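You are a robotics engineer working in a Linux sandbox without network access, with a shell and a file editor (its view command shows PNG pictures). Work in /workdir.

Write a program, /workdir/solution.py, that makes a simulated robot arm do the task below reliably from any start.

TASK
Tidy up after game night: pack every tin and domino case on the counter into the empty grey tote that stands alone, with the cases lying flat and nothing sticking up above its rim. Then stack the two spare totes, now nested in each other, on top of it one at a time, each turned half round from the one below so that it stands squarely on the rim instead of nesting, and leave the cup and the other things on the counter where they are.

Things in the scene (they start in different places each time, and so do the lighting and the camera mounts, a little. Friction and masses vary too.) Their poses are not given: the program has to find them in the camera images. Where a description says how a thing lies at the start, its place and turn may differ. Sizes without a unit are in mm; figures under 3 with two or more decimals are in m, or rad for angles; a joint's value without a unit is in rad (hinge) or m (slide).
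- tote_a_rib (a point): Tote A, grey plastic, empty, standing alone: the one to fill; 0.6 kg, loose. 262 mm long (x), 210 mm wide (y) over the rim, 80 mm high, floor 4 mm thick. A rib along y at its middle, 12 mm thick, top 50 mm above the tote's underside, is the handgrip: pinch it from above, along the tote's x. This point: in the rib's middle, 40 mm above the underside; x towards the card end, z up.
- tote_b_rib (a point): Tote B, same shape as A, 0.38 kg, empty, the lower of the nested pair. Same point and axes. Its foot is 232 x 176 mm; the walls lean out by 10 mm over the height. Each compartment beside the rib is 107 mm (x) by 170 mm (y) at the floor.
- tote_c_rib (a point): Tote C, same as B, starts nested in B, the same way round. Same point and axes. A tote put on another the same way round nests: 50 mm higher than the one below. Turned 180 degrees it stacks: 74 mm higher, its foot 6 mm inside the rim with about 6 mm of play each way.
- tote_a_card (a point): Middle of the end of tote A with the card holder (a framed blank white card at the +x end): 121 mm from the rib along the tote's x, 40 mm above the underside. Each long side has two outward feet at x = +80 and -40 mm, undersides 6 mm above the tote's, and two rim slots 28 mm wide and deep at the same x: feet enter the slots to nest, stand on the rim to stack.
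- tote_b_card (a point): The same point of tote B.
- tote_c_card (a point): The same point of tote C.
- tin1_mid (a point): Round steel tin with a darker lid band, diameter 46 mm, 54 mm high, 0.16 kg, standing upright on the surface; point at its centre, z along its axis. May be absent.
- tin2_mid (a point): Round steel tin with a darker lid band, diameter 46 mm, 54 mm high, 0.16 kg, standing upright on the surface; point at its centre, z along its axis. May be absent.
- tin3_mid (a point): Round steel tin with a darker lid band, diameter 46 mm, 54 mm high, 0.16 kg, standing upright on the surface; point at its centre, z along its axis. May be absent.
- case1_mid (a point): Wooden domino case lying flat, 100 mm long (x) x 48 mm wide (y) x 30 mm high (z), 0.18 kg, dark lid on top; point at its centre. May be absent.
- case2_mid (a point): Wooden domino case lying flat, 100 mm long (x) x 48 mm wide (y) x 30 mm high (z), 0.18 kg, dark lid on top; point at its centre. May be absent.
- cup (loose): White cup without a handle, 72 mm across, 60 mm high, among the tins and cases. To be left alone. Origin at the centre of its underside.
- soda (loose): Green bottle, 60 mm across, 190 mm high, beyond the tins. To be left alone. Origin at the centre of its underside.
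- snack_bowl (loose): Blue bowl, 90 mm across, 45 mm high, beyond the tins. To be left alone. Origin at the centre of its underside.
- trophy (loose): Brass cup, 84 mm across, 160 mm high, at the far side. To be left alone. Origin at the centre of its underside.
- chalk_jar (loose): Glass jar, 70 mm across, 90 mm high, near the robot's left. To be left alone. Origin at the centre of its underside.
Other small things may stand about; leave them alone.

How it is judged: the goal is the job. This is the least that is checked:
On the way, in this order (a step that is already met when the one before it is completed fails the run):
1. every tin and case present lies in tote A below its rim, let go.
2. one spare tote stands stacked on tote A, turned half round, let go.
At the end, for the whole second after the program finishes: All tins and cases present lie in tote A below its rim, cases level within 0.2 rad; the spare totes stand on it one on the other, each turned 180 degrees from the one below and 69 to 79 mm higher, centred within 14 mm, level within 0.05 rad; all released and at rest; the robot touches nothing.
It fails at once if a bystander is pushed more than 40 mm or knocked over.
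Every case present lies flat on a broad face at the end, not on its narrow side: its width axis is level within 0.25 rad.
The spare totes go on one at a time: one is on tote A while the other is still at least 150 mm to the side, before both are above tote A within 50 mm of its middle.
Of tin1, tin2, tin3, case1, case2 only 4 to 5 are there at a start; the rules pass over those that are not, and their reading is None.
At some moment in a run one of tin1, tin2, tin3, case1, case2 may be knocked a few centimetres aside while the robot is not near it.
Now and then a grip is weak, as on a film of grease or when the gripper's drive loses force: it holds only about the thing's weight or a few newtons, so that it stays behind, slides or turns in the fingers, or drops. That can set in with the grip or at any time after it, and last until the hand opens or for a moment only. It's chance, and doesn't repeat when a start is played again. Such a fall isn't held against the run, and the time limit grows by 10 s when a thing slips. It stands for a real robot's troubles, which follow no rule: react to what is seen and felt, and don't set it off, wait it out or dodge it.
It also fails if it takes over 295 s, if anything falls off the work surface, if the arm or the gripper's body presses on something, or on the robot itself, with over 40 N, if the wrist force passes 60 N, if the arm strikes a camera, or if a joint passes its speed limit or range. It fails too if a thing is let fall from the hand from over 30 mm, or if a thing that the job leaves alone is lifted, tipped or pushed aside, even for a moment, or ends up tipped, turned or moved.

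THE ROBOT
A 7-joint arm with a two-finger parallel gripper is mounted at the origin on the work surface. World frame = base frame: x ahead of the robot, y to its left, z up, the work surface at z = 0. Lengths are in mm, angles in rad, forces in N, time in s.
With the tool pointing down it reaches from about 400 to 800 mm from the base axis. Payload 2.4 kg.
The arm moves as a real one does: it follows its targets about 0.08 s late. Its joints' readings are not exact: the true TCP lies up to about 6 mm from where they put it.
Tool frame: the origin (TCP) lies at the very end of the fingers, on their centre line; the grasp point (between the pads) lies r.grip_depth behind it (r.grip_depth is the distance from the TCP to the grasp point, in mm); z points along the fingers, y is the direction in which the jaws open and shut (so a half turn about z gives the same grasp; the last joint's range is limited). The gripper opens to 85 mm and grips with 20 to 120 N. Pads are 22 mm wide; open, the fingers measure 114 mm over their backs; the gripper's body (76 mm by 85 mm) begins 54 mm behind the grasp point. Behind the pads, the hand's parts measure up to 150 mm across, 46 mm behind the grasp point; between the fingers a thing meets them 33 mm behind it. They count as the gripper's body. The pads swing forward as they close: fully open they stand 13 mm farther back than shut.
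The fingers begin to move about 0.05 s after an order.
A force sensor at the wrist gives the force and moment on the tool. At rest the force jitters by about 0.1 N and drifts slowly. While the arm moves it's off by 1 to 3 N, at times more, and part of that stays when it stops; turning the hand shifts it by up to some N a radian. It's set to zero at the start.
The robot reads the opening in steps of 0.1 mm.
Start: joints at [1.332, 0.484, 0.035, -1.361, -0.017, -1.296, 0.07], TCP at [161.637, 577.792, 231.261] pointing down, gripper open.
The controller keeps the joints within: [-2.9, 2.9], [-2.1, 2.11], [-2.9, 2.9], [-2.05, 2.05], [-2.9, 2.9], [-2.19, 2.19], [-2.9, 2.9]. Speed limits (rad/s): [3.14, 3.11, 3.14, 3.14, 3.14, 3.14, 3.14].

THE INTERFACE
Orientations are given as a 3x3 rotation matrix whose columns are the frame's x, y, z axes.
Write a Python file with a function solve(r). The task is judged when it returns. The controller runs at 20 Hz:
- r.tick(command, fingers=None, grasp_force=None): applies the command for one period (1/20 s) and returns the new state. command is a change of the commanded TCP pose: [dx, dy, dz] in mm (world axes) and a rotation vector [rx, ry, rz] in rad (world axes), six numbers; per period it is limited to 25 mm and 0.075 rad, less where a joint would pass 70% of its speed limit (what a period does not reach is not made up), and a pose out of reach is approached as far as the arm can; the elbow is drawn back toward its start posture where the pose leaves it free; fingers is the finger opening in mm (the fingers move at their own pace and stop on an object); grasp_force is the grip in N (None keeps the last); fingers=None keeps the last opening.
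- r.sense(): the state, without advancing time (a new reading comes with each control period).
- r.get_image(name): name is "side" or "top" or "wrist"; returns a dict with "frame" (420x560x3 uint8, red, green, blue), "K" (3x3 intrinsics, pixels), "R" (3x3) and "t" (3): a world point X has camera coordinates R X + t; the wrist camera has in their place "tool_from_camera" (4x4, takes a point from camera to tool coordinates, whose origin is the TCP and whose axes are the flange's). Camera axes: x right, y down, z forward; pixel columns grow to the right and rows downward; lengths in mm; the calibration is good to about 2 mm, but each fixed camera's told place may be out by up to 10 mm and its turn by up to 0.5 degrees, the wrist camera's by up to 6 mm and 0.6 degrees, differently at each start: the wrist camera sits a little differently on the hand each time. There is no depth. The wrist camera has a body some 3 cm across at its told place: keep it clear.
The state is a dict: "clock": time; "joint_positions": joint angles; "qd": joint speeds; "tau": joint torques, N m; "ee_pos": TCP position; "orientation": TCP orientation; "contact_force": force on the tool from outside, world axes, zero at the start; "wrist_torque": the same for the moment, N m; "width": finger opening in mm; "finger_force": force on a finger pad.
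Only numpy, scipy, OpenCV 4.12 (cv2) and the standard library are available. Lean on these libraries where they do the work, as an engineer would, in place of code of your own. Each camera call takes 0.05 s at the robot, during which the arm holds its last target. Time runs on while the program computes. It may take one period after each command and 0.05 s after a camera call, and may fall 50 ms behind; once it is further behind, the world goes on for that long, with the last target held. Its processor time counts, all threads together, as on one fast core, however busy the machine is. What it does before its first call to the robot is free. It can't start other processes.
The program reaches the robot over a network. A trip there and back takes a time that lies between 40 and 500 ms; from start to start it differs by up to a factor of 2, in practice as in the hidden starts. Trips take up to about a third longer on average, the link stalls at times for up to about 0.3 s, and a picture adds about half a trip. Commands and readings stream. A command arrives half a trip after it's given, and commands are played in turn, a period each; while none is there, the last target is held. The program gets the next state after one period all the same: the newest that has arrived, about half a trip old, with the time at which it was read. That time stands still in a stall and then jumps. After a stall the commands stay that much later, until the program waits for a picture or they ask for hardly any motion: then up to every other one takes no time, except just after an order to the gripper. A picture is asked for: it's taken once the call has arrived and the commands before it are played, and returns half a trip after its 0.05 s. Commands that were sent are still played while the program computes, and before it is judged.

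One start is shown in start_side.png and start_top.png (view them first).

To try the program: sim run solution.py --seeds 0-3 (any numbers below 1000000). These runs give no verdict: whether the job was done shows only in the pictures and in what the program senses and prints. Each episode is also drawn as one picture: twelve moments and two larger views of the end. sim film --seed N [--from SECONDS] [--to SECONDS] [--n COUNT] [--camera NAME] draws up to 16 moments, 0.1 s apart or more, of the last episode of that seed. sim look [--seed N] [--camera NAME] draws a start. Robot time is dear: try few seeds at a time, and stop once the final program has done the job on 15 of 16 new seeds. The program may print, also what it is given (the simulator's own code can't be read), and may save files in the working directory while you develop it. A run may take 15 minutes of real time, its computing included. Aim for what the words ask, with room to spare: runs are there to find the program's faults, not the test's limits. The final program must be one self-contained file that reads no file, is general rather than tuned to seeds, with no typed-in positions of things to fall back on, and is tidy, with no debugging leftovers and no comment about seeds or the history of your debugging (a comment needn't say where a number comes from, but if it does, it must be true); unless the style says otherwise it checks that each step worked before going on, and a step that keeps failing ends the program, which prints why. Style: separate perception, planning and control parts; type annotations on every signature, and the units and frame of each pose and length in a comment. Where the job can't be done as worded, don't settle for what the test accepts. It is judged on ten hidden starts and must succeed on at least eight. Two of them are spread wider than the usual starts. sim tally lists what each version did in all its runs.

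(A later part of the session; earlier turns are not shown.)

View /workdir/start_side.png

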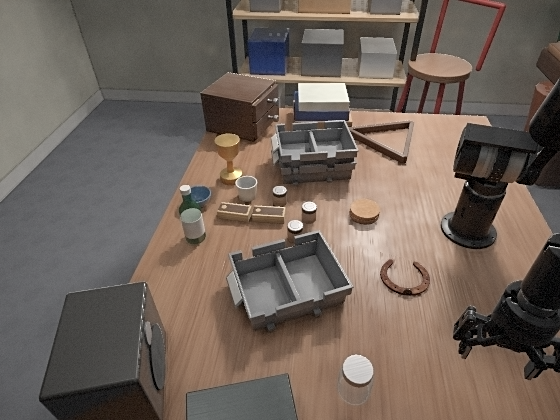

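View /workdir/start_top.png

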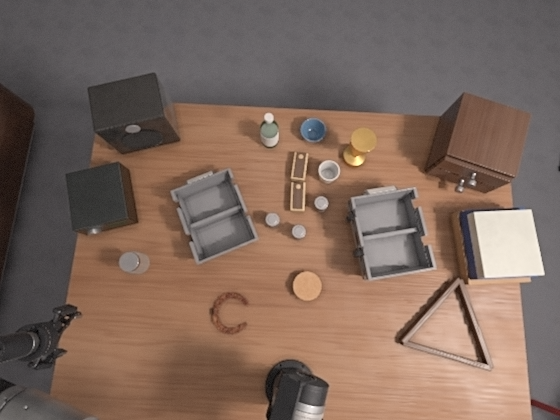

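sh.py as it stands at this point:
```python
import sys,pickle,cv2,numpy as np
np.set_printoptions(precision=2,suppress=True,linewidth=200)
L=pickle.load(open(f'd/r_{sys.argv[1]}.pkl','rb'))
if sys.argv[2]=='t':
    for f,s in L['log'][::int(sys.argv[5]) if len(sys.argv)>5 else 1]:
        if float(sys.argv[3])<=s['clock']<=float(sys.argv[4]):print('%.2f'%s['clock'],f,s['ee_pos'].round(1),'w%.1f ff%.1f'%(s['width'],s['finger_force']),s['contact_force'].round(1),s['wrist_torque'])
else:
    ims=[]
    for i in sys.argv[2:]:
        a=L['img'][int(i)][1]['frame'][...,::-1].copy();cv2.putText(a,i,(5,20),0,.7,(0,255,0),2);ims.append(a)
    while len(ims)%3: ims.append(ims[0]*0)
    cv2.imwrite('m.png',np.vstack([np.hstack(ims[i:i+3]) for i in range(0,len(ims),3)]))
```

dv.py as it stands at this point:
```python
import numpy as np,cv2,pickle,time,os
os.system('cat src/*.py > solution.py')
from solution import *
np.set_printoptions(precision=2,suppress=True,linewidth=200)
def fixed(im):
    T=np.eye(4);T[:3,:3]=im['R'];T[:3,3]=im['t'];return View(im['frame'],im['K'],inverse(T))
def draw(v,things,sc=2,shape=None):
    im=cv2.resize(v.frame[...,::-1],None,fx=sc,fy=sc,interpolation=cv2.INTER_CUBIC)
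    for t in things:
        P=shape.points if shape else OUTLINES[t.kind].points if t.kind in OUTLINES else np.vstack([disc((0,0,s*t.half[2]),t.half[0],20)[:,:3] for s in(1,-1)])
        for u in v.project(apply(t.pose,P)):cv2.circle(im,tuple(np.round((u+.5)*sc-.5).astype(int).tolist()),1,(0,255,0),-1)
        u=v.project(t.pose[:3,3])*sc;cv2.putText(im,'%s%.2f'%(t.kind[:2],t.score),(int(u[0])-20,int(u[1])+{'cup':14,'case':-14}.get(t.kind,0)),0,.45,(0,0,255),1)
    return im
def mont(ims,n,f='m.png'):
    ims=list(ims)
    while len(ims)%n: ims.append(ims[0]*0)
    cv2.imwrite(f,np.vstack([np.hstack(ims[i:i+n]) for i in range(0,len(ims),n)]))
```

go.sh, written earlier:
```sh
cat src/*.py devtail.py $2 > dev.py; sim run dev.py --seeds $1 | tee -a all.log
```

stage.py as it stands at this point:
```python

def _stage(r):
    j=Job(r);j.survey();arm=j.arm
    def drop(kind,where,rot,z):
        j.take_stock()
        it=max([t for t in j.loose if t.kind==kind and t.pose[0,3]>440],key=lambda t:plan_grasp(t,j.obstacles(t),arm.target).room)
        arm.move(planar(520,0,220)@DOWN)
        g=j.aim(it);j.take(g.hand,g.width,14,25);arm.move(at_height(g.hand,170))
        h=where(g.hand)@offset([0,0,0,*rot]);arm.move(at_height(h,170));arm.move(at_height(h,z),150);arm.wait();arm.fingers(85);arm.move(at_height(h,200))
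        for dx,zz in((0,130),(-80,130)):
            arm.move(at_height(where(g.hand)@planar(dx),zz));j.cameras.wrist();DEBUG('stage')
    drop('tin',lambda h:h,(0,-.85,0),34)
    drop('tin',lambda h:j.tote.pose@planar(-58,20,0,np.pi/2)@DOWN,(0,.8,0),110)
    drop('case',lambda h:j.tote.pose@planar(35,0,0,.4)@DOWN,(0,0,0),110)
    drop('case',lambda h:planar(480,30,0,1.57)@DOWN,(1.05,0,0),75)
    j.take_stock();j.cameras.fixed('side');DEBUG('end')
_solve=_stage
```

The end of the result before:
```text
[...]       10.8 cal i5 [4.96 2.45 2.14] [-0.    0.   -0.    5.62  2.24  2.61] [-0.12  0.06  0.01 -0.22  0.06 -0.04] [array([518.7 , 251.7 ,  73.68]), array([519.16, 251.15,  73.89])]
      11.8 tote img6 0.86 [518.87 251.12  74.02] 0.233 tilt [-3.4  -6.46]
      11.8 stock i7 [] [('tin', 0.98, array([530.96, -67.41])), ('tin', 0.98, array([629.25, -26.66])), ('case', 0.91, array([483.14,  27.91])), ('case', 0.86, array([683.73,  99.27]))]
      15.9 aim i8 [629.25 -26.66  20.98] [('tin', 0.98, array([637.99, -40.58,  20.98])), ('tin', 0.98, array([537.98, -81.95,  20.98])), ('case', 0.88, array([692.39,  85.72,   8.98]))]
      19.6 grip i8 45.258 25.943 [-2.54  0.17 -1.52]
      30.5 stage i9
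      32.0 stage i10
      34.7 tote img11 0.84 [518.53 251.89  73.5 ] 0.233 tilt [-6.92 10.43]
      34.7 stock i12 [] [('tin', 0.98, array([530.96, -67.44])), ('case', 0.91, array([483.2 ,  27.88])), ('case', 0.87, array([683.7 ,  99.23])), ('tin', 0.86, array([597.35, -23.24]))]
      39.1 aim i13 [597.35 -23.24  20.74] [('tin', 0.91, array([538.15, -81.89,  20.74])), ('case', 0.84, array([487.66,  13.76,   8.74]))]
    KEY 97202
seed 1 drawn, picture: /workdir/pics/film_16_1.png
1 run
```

```bash
cd /workdir; python3 - <<'E'
import pickle,numpy as np
L=pickle.load(open('d/r_97202.pkl','rb'))
s=max((s for f,s in L['log']),key=lambda s:np.linalg.norm(s['contact_force']));print(s['clock'],s['ee_pos'],s['orientation'][:,2])
E
sed -i 's/t.pose\[0,3\]>440/t.score>(.95 if kind=="tin" else .8)/; s/-.85,0),34/-.85,0),39/' stage.py; sh go.sh 4 stage.py; cp d/r_28082.pkl d/r_stage4.pkl; cp d/r_97202.pkl d/r_stage1.pkl; python3 sh.py stage4 9 10 14 15 19 20 24 25 26 27 28 12
```

View /workdir/m.png

```text
23.8333 [585.72754467 -36.16150669  23.36715655] [-0.70747391  0.09558927 -0.70024521]
seed 4: stopped at 60.27 s: the program stopped with an error, or used up its computing time (60.27 s, 2.26 s of it while the program computed)
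  peaks (forces smoothed over 0.04 s; joint_speed as a share of its limit): {'wrist_N': 4.52, 'joint_speed': 0.49}
  printed:
    Traceback (most recent call last):
      File "/workdir/dev.py", line 1116, in solve
        try:_solve(_R(r))
            ~~~~~~^^^^^^^
      File "/workdir/dev.py", line 1132, in _stage
        drop('case',lambda h:j.tote.pose@planar(35,0,0,.4)@DOWN,(0,0,0),110)
        ~~~~^^^^^^^^^^^^^^^^^^^^^^^^^^^^^^^^^^^^^^^^^^^^^^^^^^^^^^^^^^^^^^^^
      File "/workdir/dev.py", line 1126, in drop
        g=j.aim(it);j.take(g.hand,g.width,14,25);arm.move(at_height(g.hand,170))
                                                 ~~~~~~~~^^^^^^^^^^^^^^^^^^^^^^^
      File "/workdir/dev.py", line 724, in move
        self.step(target)
        ~~~~~~~~~^^^^^^^^
      File "/workdir/dev.py", line 706, in step
        raise Dropped
    program.Dropped
      3.3 tote img3 0.86 [493.18 293.74 123.08] -2.019 tilt [10.59  6.77]
      6.6 tote img4 0.84 [ 559.68 -286.59   72.95] -0.498 tilt [-1.78 -7.88]
      10.6 tote img5 0.87 [ 561.14 -285.26   72.68] -0.499 tilt [-10.49   6.81]
      10.6 cal i5 [ 1.62 -2.89 -2.83] [-0.    0.01 -0.    2.   -2.67 -2.59] [-0.22 -0.    0.64 -0.03  0.01 -0.62] [array([ 560.28, -286.14,   73.02]), array([ 560.57, -285.71,   72.71])]
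      11.6 tote img6 0.88 [ 560.54 -286.16   72.85] -0.499 tilt [-7.6   4.93]
      11.6 stock i7 [] [('tin', 0.98, array([447.65, -30.12])), ('tin', 0.97, array([526.6 ,  74.83])), ('case', 0.89, array([685.52,  71.52])), ('case', 0.84, array([ 612.61, -116.53]))]
      15.3 aim i8 [447.65 -30.12  19.97] [('tin', 0.99, array([533.39,  75.22,  19.97])), ('tin', 0.98, array([454.  , -32.17,  19.97]))]
      18.6 grip i8 45.372 25.623 [ 0.28  1.72 -0.37]
      26.8 stage i9
      28.5 stage i10
      30.8 tote img11 0.88 [ 560.47 -286.58   72.94] -0.499 tilt [-7.94  8.17]
      30.8 stock i12 [] [('tin', 0.96, array([526.52,  75.01])), ('case', 0.9, array([685.21,  71.48])), ('case', 0.84, array([ 612.58, -116.49])), ('tin', 0.82, array([474.74, -27.93]))]
      35.2 aim i13 [526.52  75.01  20.05] [('tin', 0.98, array([533.48,  74.  ,  20.05]))]
      38.8 grip i13 45.258 26.073 [ 1.6   2.24 -0.27]
      48.9 stage i14
      50.3 stage i15
      51.7 tote img16 0.89 [ 560.53 -286.37   72.81] -0.499 tilt [-8.94  6.08]
      51.7 stock i17 [] [('case', 0.9, array([685.22,  71.48])), ('case', 0.84, array([ 612.68, -116.45])), ('tin', 0.81, array([474.99, -27.93]))]
      56.0 aim i18 [685.22  71.48   7.98] [('case', 0.89, array([692.79,  72.29,   7.98]))]
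      59.7 grip i18 47.652 18.427 [ 0.87  1.95 -0.76]
    KEY 28082
seed 4 drawn, picture: /workdir/pics/film_17_4.png
1 run
Traceback (most recent call last):
  File "/workdir/sh.py", line 10, in <module>
    a=L['img'][int(i)][1]['frame'][...,::-1].copy();cv2.putText(a,i,(5,20),0,.7,(0,255,0),2);ims.append(a)
      ~~~~~~~~^^^^^^^^
IndexError: list index out of range
```

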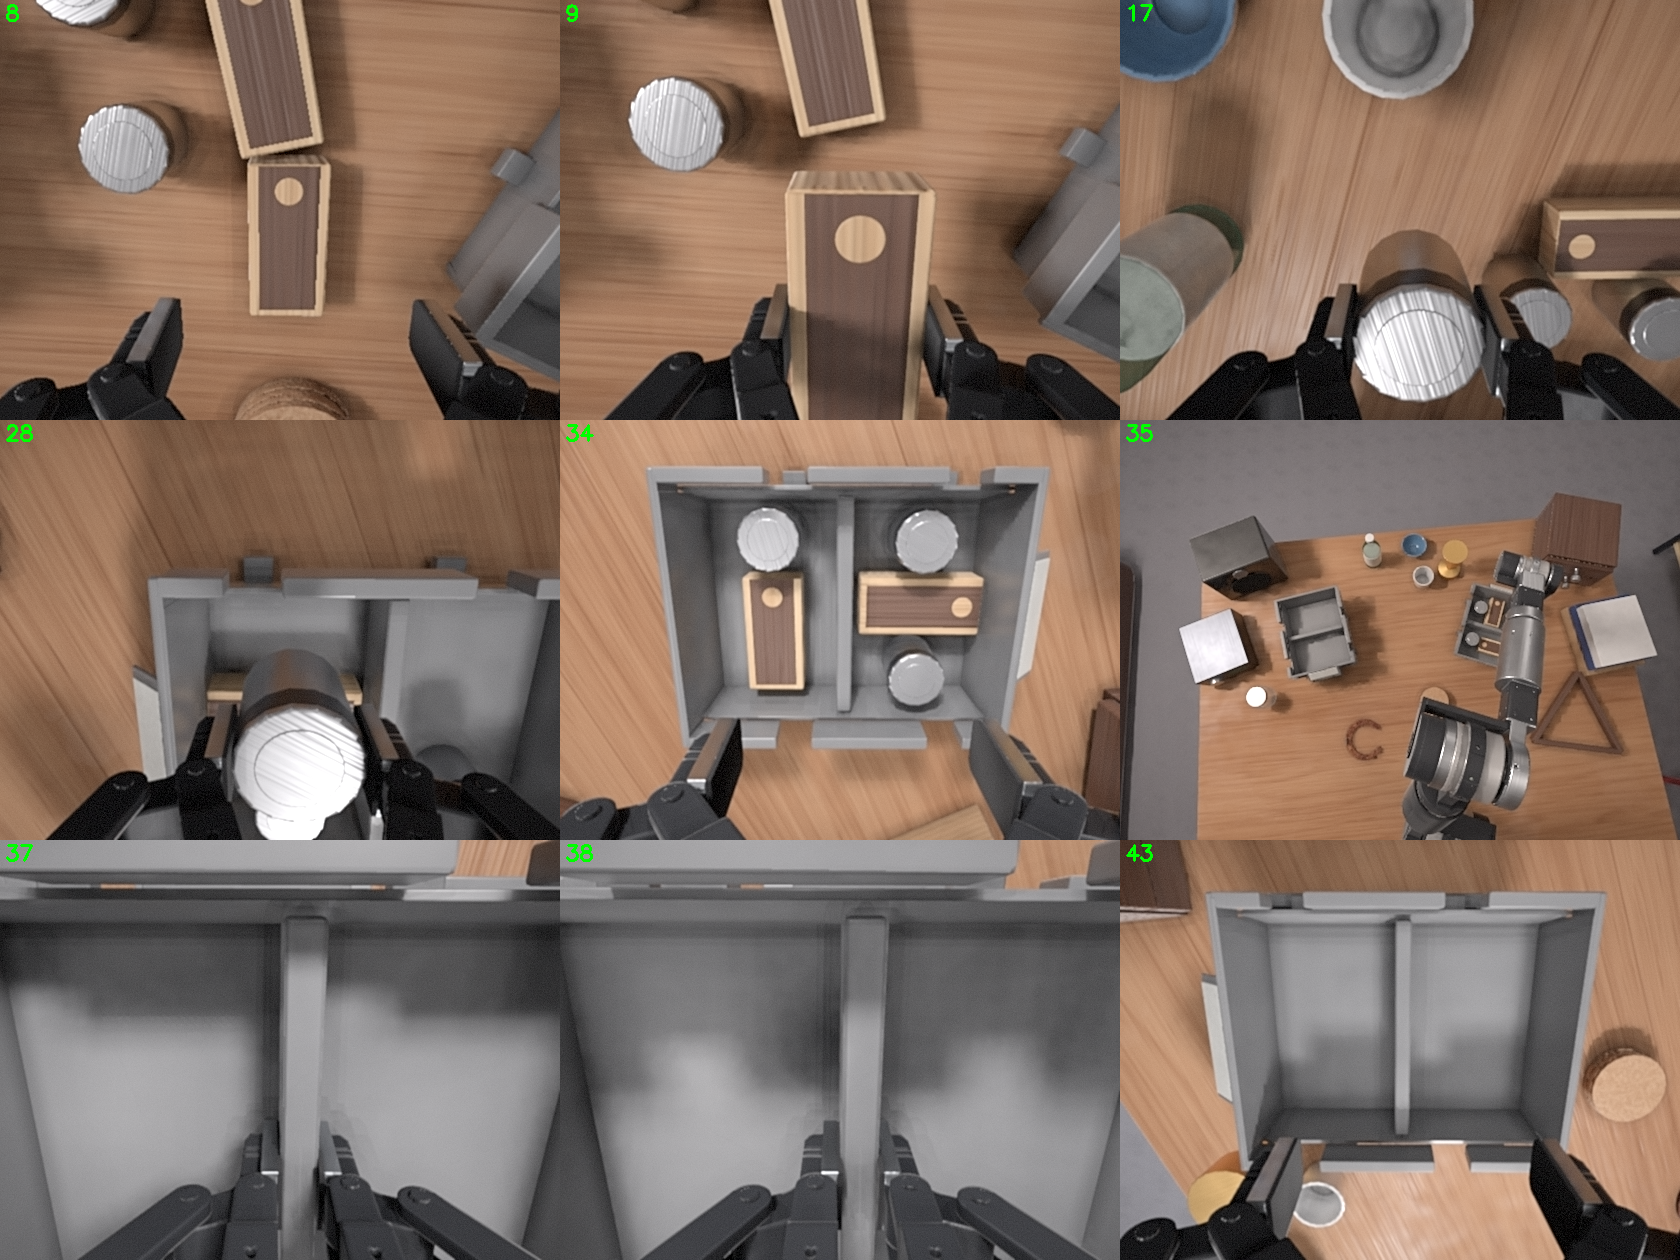

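```bash
cd /workdir; python3 sh.py stage4 t 59 61; sed -i "/^    drop('tin'/d" stage.py; sh go.sh 10 stage.py | tail -15; cp d/r_39332.pkl d/r_stage10.pkl; python3 sh.py stage4 9 10 14 15 16 17; cp m.png m1.png;  python3 sh.py stage1 9 10 13; cp m.png m2.png; python3 sh.py stage10 9 11 14; python3 - <<'E'
import cv2,numpy as np
cv2.imwrite('m.png',np.vstack([cv2.imread(f) for f in('m1.png','m2.png','m.png')]))
E
```

View /workdir/m.png

```text
59.03 None [692.7  72.2   9.2] w62.0 ff0.0 [ 0.5  1.7 -0.2] [ 0.06 -0.01 -0.01]
59.08 None [692.5  72.2   6.3] w62.0 ff0.0 [ 0.6  1.7 -0.7] [ 0.06 -0.01 -0.02]
59.12 None [692.4  72.2   4.6] w62.0 ff0.0 [ 0.7  2.  -0.4] [ 0.06 -0.01 -0.01]
59.17 None [692.3  72.2   3.5] w62.0 ff0.0 [ 0.2  1.9 -0.1] [ 0.07 -0.01 -0.02]
59.23 0.0 [692.4  72.2   3.4] w62.0 ff0.0 [0.2 1.9 0.2] [ 0.07 -0.01 -0.01]
59.28 None [692.4  72.2   3.4] w62.0 ff0.0 [ 0.   2.2 -0. ] [ 0.07 -0.01 -0.02]
59.33 None [692.5  72.2   3.4] w62.0 ff0.0 [0.1 2.1 0. ] [ 0.07 -0.01 -0.02]
59.38 None [692.5  72.2   3.4] w56.2 ff0.0 [0.3 1.8 0.2] [ 0.06 -0.01 -0.01]
59.43 None [692.5  72.2   3.4] w48.8 ff0.0 [0.2 2.  0.3] [ 0.06 -0.01 -0.02]
59.48 None [692.7  72.3   3.5] w47.4 ff28.3 [-0.5  2.2  5.8] [ 0.27  0.17 -0.02]
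59.53 None [692.7  72.3   3.5] w47.4 ff27.6 [0.  1.7 0.6] [ 0.09  0.08 -0.01]
59.58 None [692.7  72.3   3.6] w47.4 ff27.6 [-0.3  1.6  0. ] [0.06 0.11 0.  ]
59.63 None [692.7  72.3   3.5] w47.4 ff27.3 [ 0.3  2.2 -0.2] [ 0.13  0.   -0.02]
59.68 None [692.7  72.3   3.5] w47.4 ff27.3 [ 0.3  2.  -0.4] [ 0.1   0.03 -0.02]
59.73 None [692.7  72.3   3.5] w47.7 ff18.4 [ 0.9  2.  -0.8] [ 0.1  -0.07 -0.02]
59.77 None [692.6  72.3   3.5] w47.7 ff16.1 [ 1.   1.9 -1.3] [ 0.09 -0.07 -0.02]
59.83 None [692.6  72.3   3.6] w47.7 ff15.4 [ 0.4  1.7 -1.2] [ 0.09 -0.04 -0.01]
59.88 None [692.6  72.3   3.6] w47.7 ff15.4 [ 0.2  1.9 -1.3] [ 0.09  0.   -0.02]
59.92 None [692.6  72.3   3.8] w47.7 ff15.3 [ 0.3  2.  -1.1] [ 0.08  0.03 -0.01]
59.98 None [692.7  72.3   4.2] w47.7 ff15.1 [ 0.7  1.7 -1.7] [ 0.1  -0.03 -0.02]
60.03 None [692.4  72.3   5.4] w47.7 ff14.5 [ 0.8  2.  -2. ] [ 0.13 -0.06 -0.02]
60.08 None [691.6  72.1   8. ] w47.7 ff13.3 [ 0.9  2.2 -2.1] [ 0.14 -0.04 -0.01]
60.13 None [690.7  72.   12.9] w47.7 ff11.1 [ 0.5  3.  -2.5] [ 0.15 -0.01 -0.01]
60.18 None [690.5  71.8  21. ] w47.7 ff6.1 [-0.2  3.  -1.9] [ 0.15  0.   -0.02]
60.23 None [690.9  71.7  32.2] w41.2 ff0.0 [-0.5  1.8 -0.9] [ 0.06 -0.02 -0.02]
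      3.5 tote img3 0.87 [562.24 307.52 123.12] 2.122 tilt [ 7.52 -4.11]
      7.2 tote img4 0.89 [ 500.72 -334.42   73.8 ] -0.223 tilt [-8.57 -2.38]
      11.3 tote img5 0.87 [ 500.18 -330.1    73.31] -0.223 tilt [-1.5   2.92]
      11.3 cal i5 [ 6.2   2.2  -1.53] [-0.01  0.01 -0.    7.12  1.86 -0.87] [-0.19  0.07 -0.   -0.33  0.07  0.01] [array([ 500.52, -332.76,   73.86]), array([ 500.37, -331.7 ,   73.37])]
      12.8 tote img6 0.85 [ 500.48 -331.72   73.22] -0.223 tilt [-1.85 14.63]
      12.8 stock i7 [] [('tin', 0.97, array([516.21, -80.66])), ('tin', 0.97, array([577.47, -25.54])), ('case', 0.89, array([443.85,  93.79])), ('case', 0.84, array([688.65, -44.74]))]
      22.1 aim i8 [443.85  93.79   8.21] [('case', 0.95, array([442.58,  93.71,   8.21]))]
      25.4 grip i8 47.538 26.044 [ 1.09 -1.42 -1.96]
      36.0 stage i9
      37.3 stage i10
      39.6 tote img11 0.87 [ 500.48 -331.62   73.25] -0.223 tilt [-1.22 14.51]
      39.6 stock i12 [('case', 0.86, array([59.97, -1.23, 19.  ]))] [('tin', 0.97, array([516.22, -80.75])), ('tin', 0.96, array([619.54, -33.13])), ('case', 0.77, array([690.34, -45.12]))]
    KEY 39332
seed 10 drawn, picture: /workdir/pics/film_18_10.png
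1 run
Traceback (most recent call last):
  File "/workdir/sh.py", line 10, in <module>
    a=L['img'][int(i)][1]['frame'][...,::-1].copy();cv2.putText(a,i,(5,20),0,.7,(0,255,0),2);ims.append(a)
      ~~~~~~~~^^^^^^^^
IndexError: list index out of range
```

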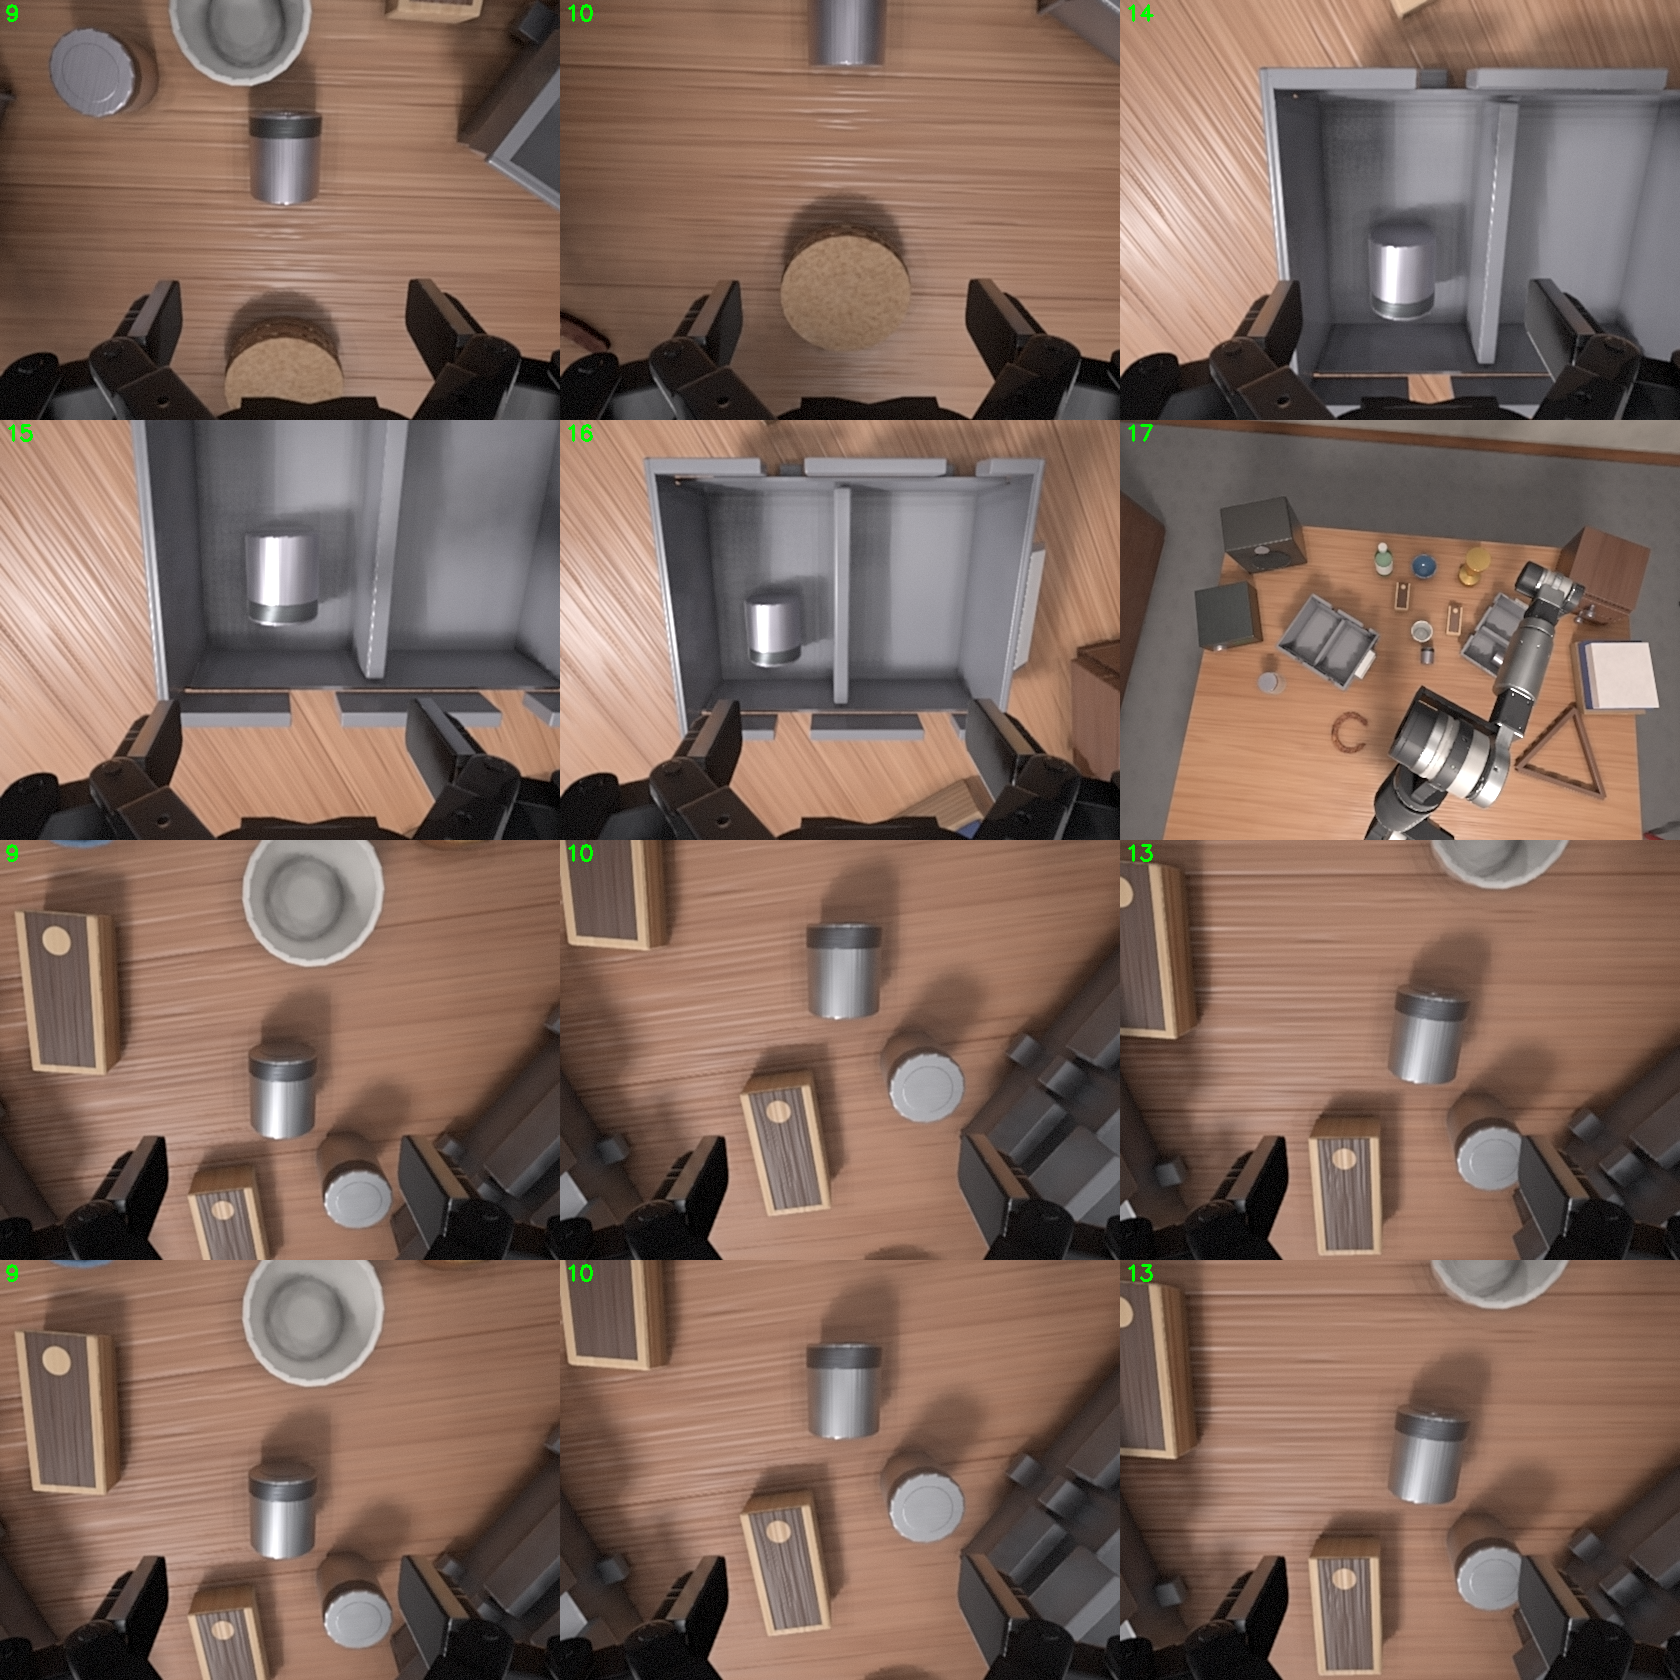

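```bash
cd /workdir; python3 - <<'E'
import pickle,numpy as np
np.set_printoptions(precision=2,suppress=True,linewidth=200)
L=pickle.load(open('d/r_stage10.pkl','rb'))
for f,s in L['log'][::8]:
    if 12<s['clock']<23:print(round(s['clock'],2),s['ee_pos'],s['joint_positions'],round(np.arctan2(s['orientation'][1,0],s['orientation'][0,0]),3))
E
cat > a4.py <<'E'
from dv import *
for k in LEAST_SCORE:LEAST_SCORE[k]=.5
ims=[pickle.load(open(f'd/s{k}.pkl','rb'))['top'] for k in range(1,13)]+[pickle.load(open('d/r_stage10.pkl','rb'))['img'][12][1]]
for a,b,c in((1,0,0),(1.4,0,-.6),(1,.8,-1.0),(1.8,0,-1.2)):
    o=[]
    for im in ims:
        top=fixed(im);top.planes[...,1]=top.rgb@np.float32([a,b,c])
        o.append(' '.join('%.2f'%i.score for i in find_items(top,0,np.array([580,0]),260) if i.kind=='case'))
    print(' | '.join(o))
E
python3 a4.py
```

```text
12.03 [ 500.64 -333.45  208.67] [-0.68  0.47  0.22 -1.43 -0.1  -1.25 -1.8 ] 1.347
12.43 [ 500.01 -329.91  207.71] [-0.66  0.47  0.19 -1.43 -0.09 -1.24 -1.8 ] 1.347
12.82 [ 500.17 -330.14  208.78] [-0.64  0.48  0.17 -1.43 -0.08 -1.24 -1.81] 1.347
14.14 [ 503.38 -323.36  208.28] [-0.61  0.48  0.14 -1.43 -0.07 -1.24 -1.77] 1.311
14.54 [ 525.61 -247.22  210.6 ] [-0.44  0.45  0.09 -1.47 -0.04 -1.23 -1.37] 1.016
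14.94 [ 537.09 -161.49  213.5 ] [-0.26  0.41  0.04 -1.52 -0.02 -1.21 -0.89] 0.675
15.34 [535.02 -76.09 216.5 ] [-0.07  0.37 -0.   -1.57  0.   -1.2  -0.41] 0.328
15.74 [522.74  -5.56 219.23] [ 0.08  0.34 -0.03 -1.61  0.01 -1.19  0.01] 0.036
16.14 [520.09   0.36 219.04] [ 0.09  0.33 -0.04 -1.62  0.01 -1.19  0.05] 0.01
16.54 [516.04   5.97 213.15] [ 0.09  0.33 -0.01 -1.64  0.01 -1.17 -0.11] 0.182
16.94 [511.26  13.4  205.27] [ 0.08  0.32  0.02 -1.67 -0.   -1.15 -0.32] 0.416
17.34 [506.13  21.   197.14] [ 0.07  0.31  0.04 -1.7  -0.01 -1.13 -0.54] 0.656
17.74 [500.89  28.45 189.01] [ 0.07  0.31  0.06 -1.73 -0.02 -1.11 -0.75] 0.896
18.14 [495.58  35.11 180.88] [ 0.07  0.3   0.08 -1.76 -0.03 -1.08 -0.97] 1.135
18.53 [490.31  41.46 172.93] [ 0.07  0.3   0.1  -1.79 -0.03 -1.06 -1.19] 1.368
18.94 [484.65  48.59 164.62] [ 0.08  0.29  0.11 -1.81 -0.04 -1.04 -1.41] 1.613
19.34 [479.02  55.43 156.5 ] [ 0.09  0.29  0.12 -1.84 -0.04 -1.01 -1.63] 1.852
19.74 [473.29  62.12 148.38] [ 0.1   0.29  0.13 -1.86 -0.04 -0.99 -1.85] 2.092
20.14 [467.48  68.62 140.28] [ 0.11  0.29  0.14 -1.89 -0.05 -0.97 -2.07] 2.332
20.52 [461.91  74.71 132.78] [ 0.12  0.29  0.14 -1.91 -0.05 -0.94 -2.28] 2.562
20.93 [456.02  81.06 125.18] [ 0.13  0.29  0.15 -1.93 -0.05 -0.92 -2.51] 2.807
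21.32 [450.1   87.07 117.3 ] [ 0.14  0.29  0.15 -1.96 -0.06 -0.89 -2.72] 3.042
21.73 [444.04  93.33 109.13] [ 0.07  0.28  0.25 -2.   -0.09 -0.87 -2.88] -3.036
22.44 [444.08  93.54 108.82] [ 0.04  0.28  0.29 -2.   -0.1  -0.87 -2.88] -3.017
22.83 [444.59  95.15 104.02] [ 0.05  0.29  0.28 -2.01 -0.11 -0.85 -2.88] -3.012
0.93 0.87 | 0.89 0.85 | 0.88 | 0.88 0.84 | 0.88 0.87 | 0.86 | 0.84 0.78 | 0.89 0.51 | 0.90 | 0.92 0.84 | 0.85 | 0.85 0.77 | 0.77
0.90 0.85 | 0.87 0.83 | 0.86 | 0.83 0.81 | 0.85 0.85 | 0.83 | 0.82 0.77 | 0.87 | 0.86 | 0.88 0.81 | 0.83 | 0.82 0.74 | 0.71
0.90 0.85 | 0.88 0.84 | 0.87 | 0.84 0.81 | 0.86 0.86 | 0.83 | 0.83 0.78 | 0.87 | 0.87 | 0.88 0.81 | 0.83 | 0.83 0.75 | 0.72
0.84 0.80 | 0.83 0.79 | 0.83 | 0.77 0.76 | 0.81 0.81 | 0.77 | 0.78 0.75 | 0.82 | 0.80 | 0.81 0.75 | 0.78 | 0.75 0.68 | 0.62
```

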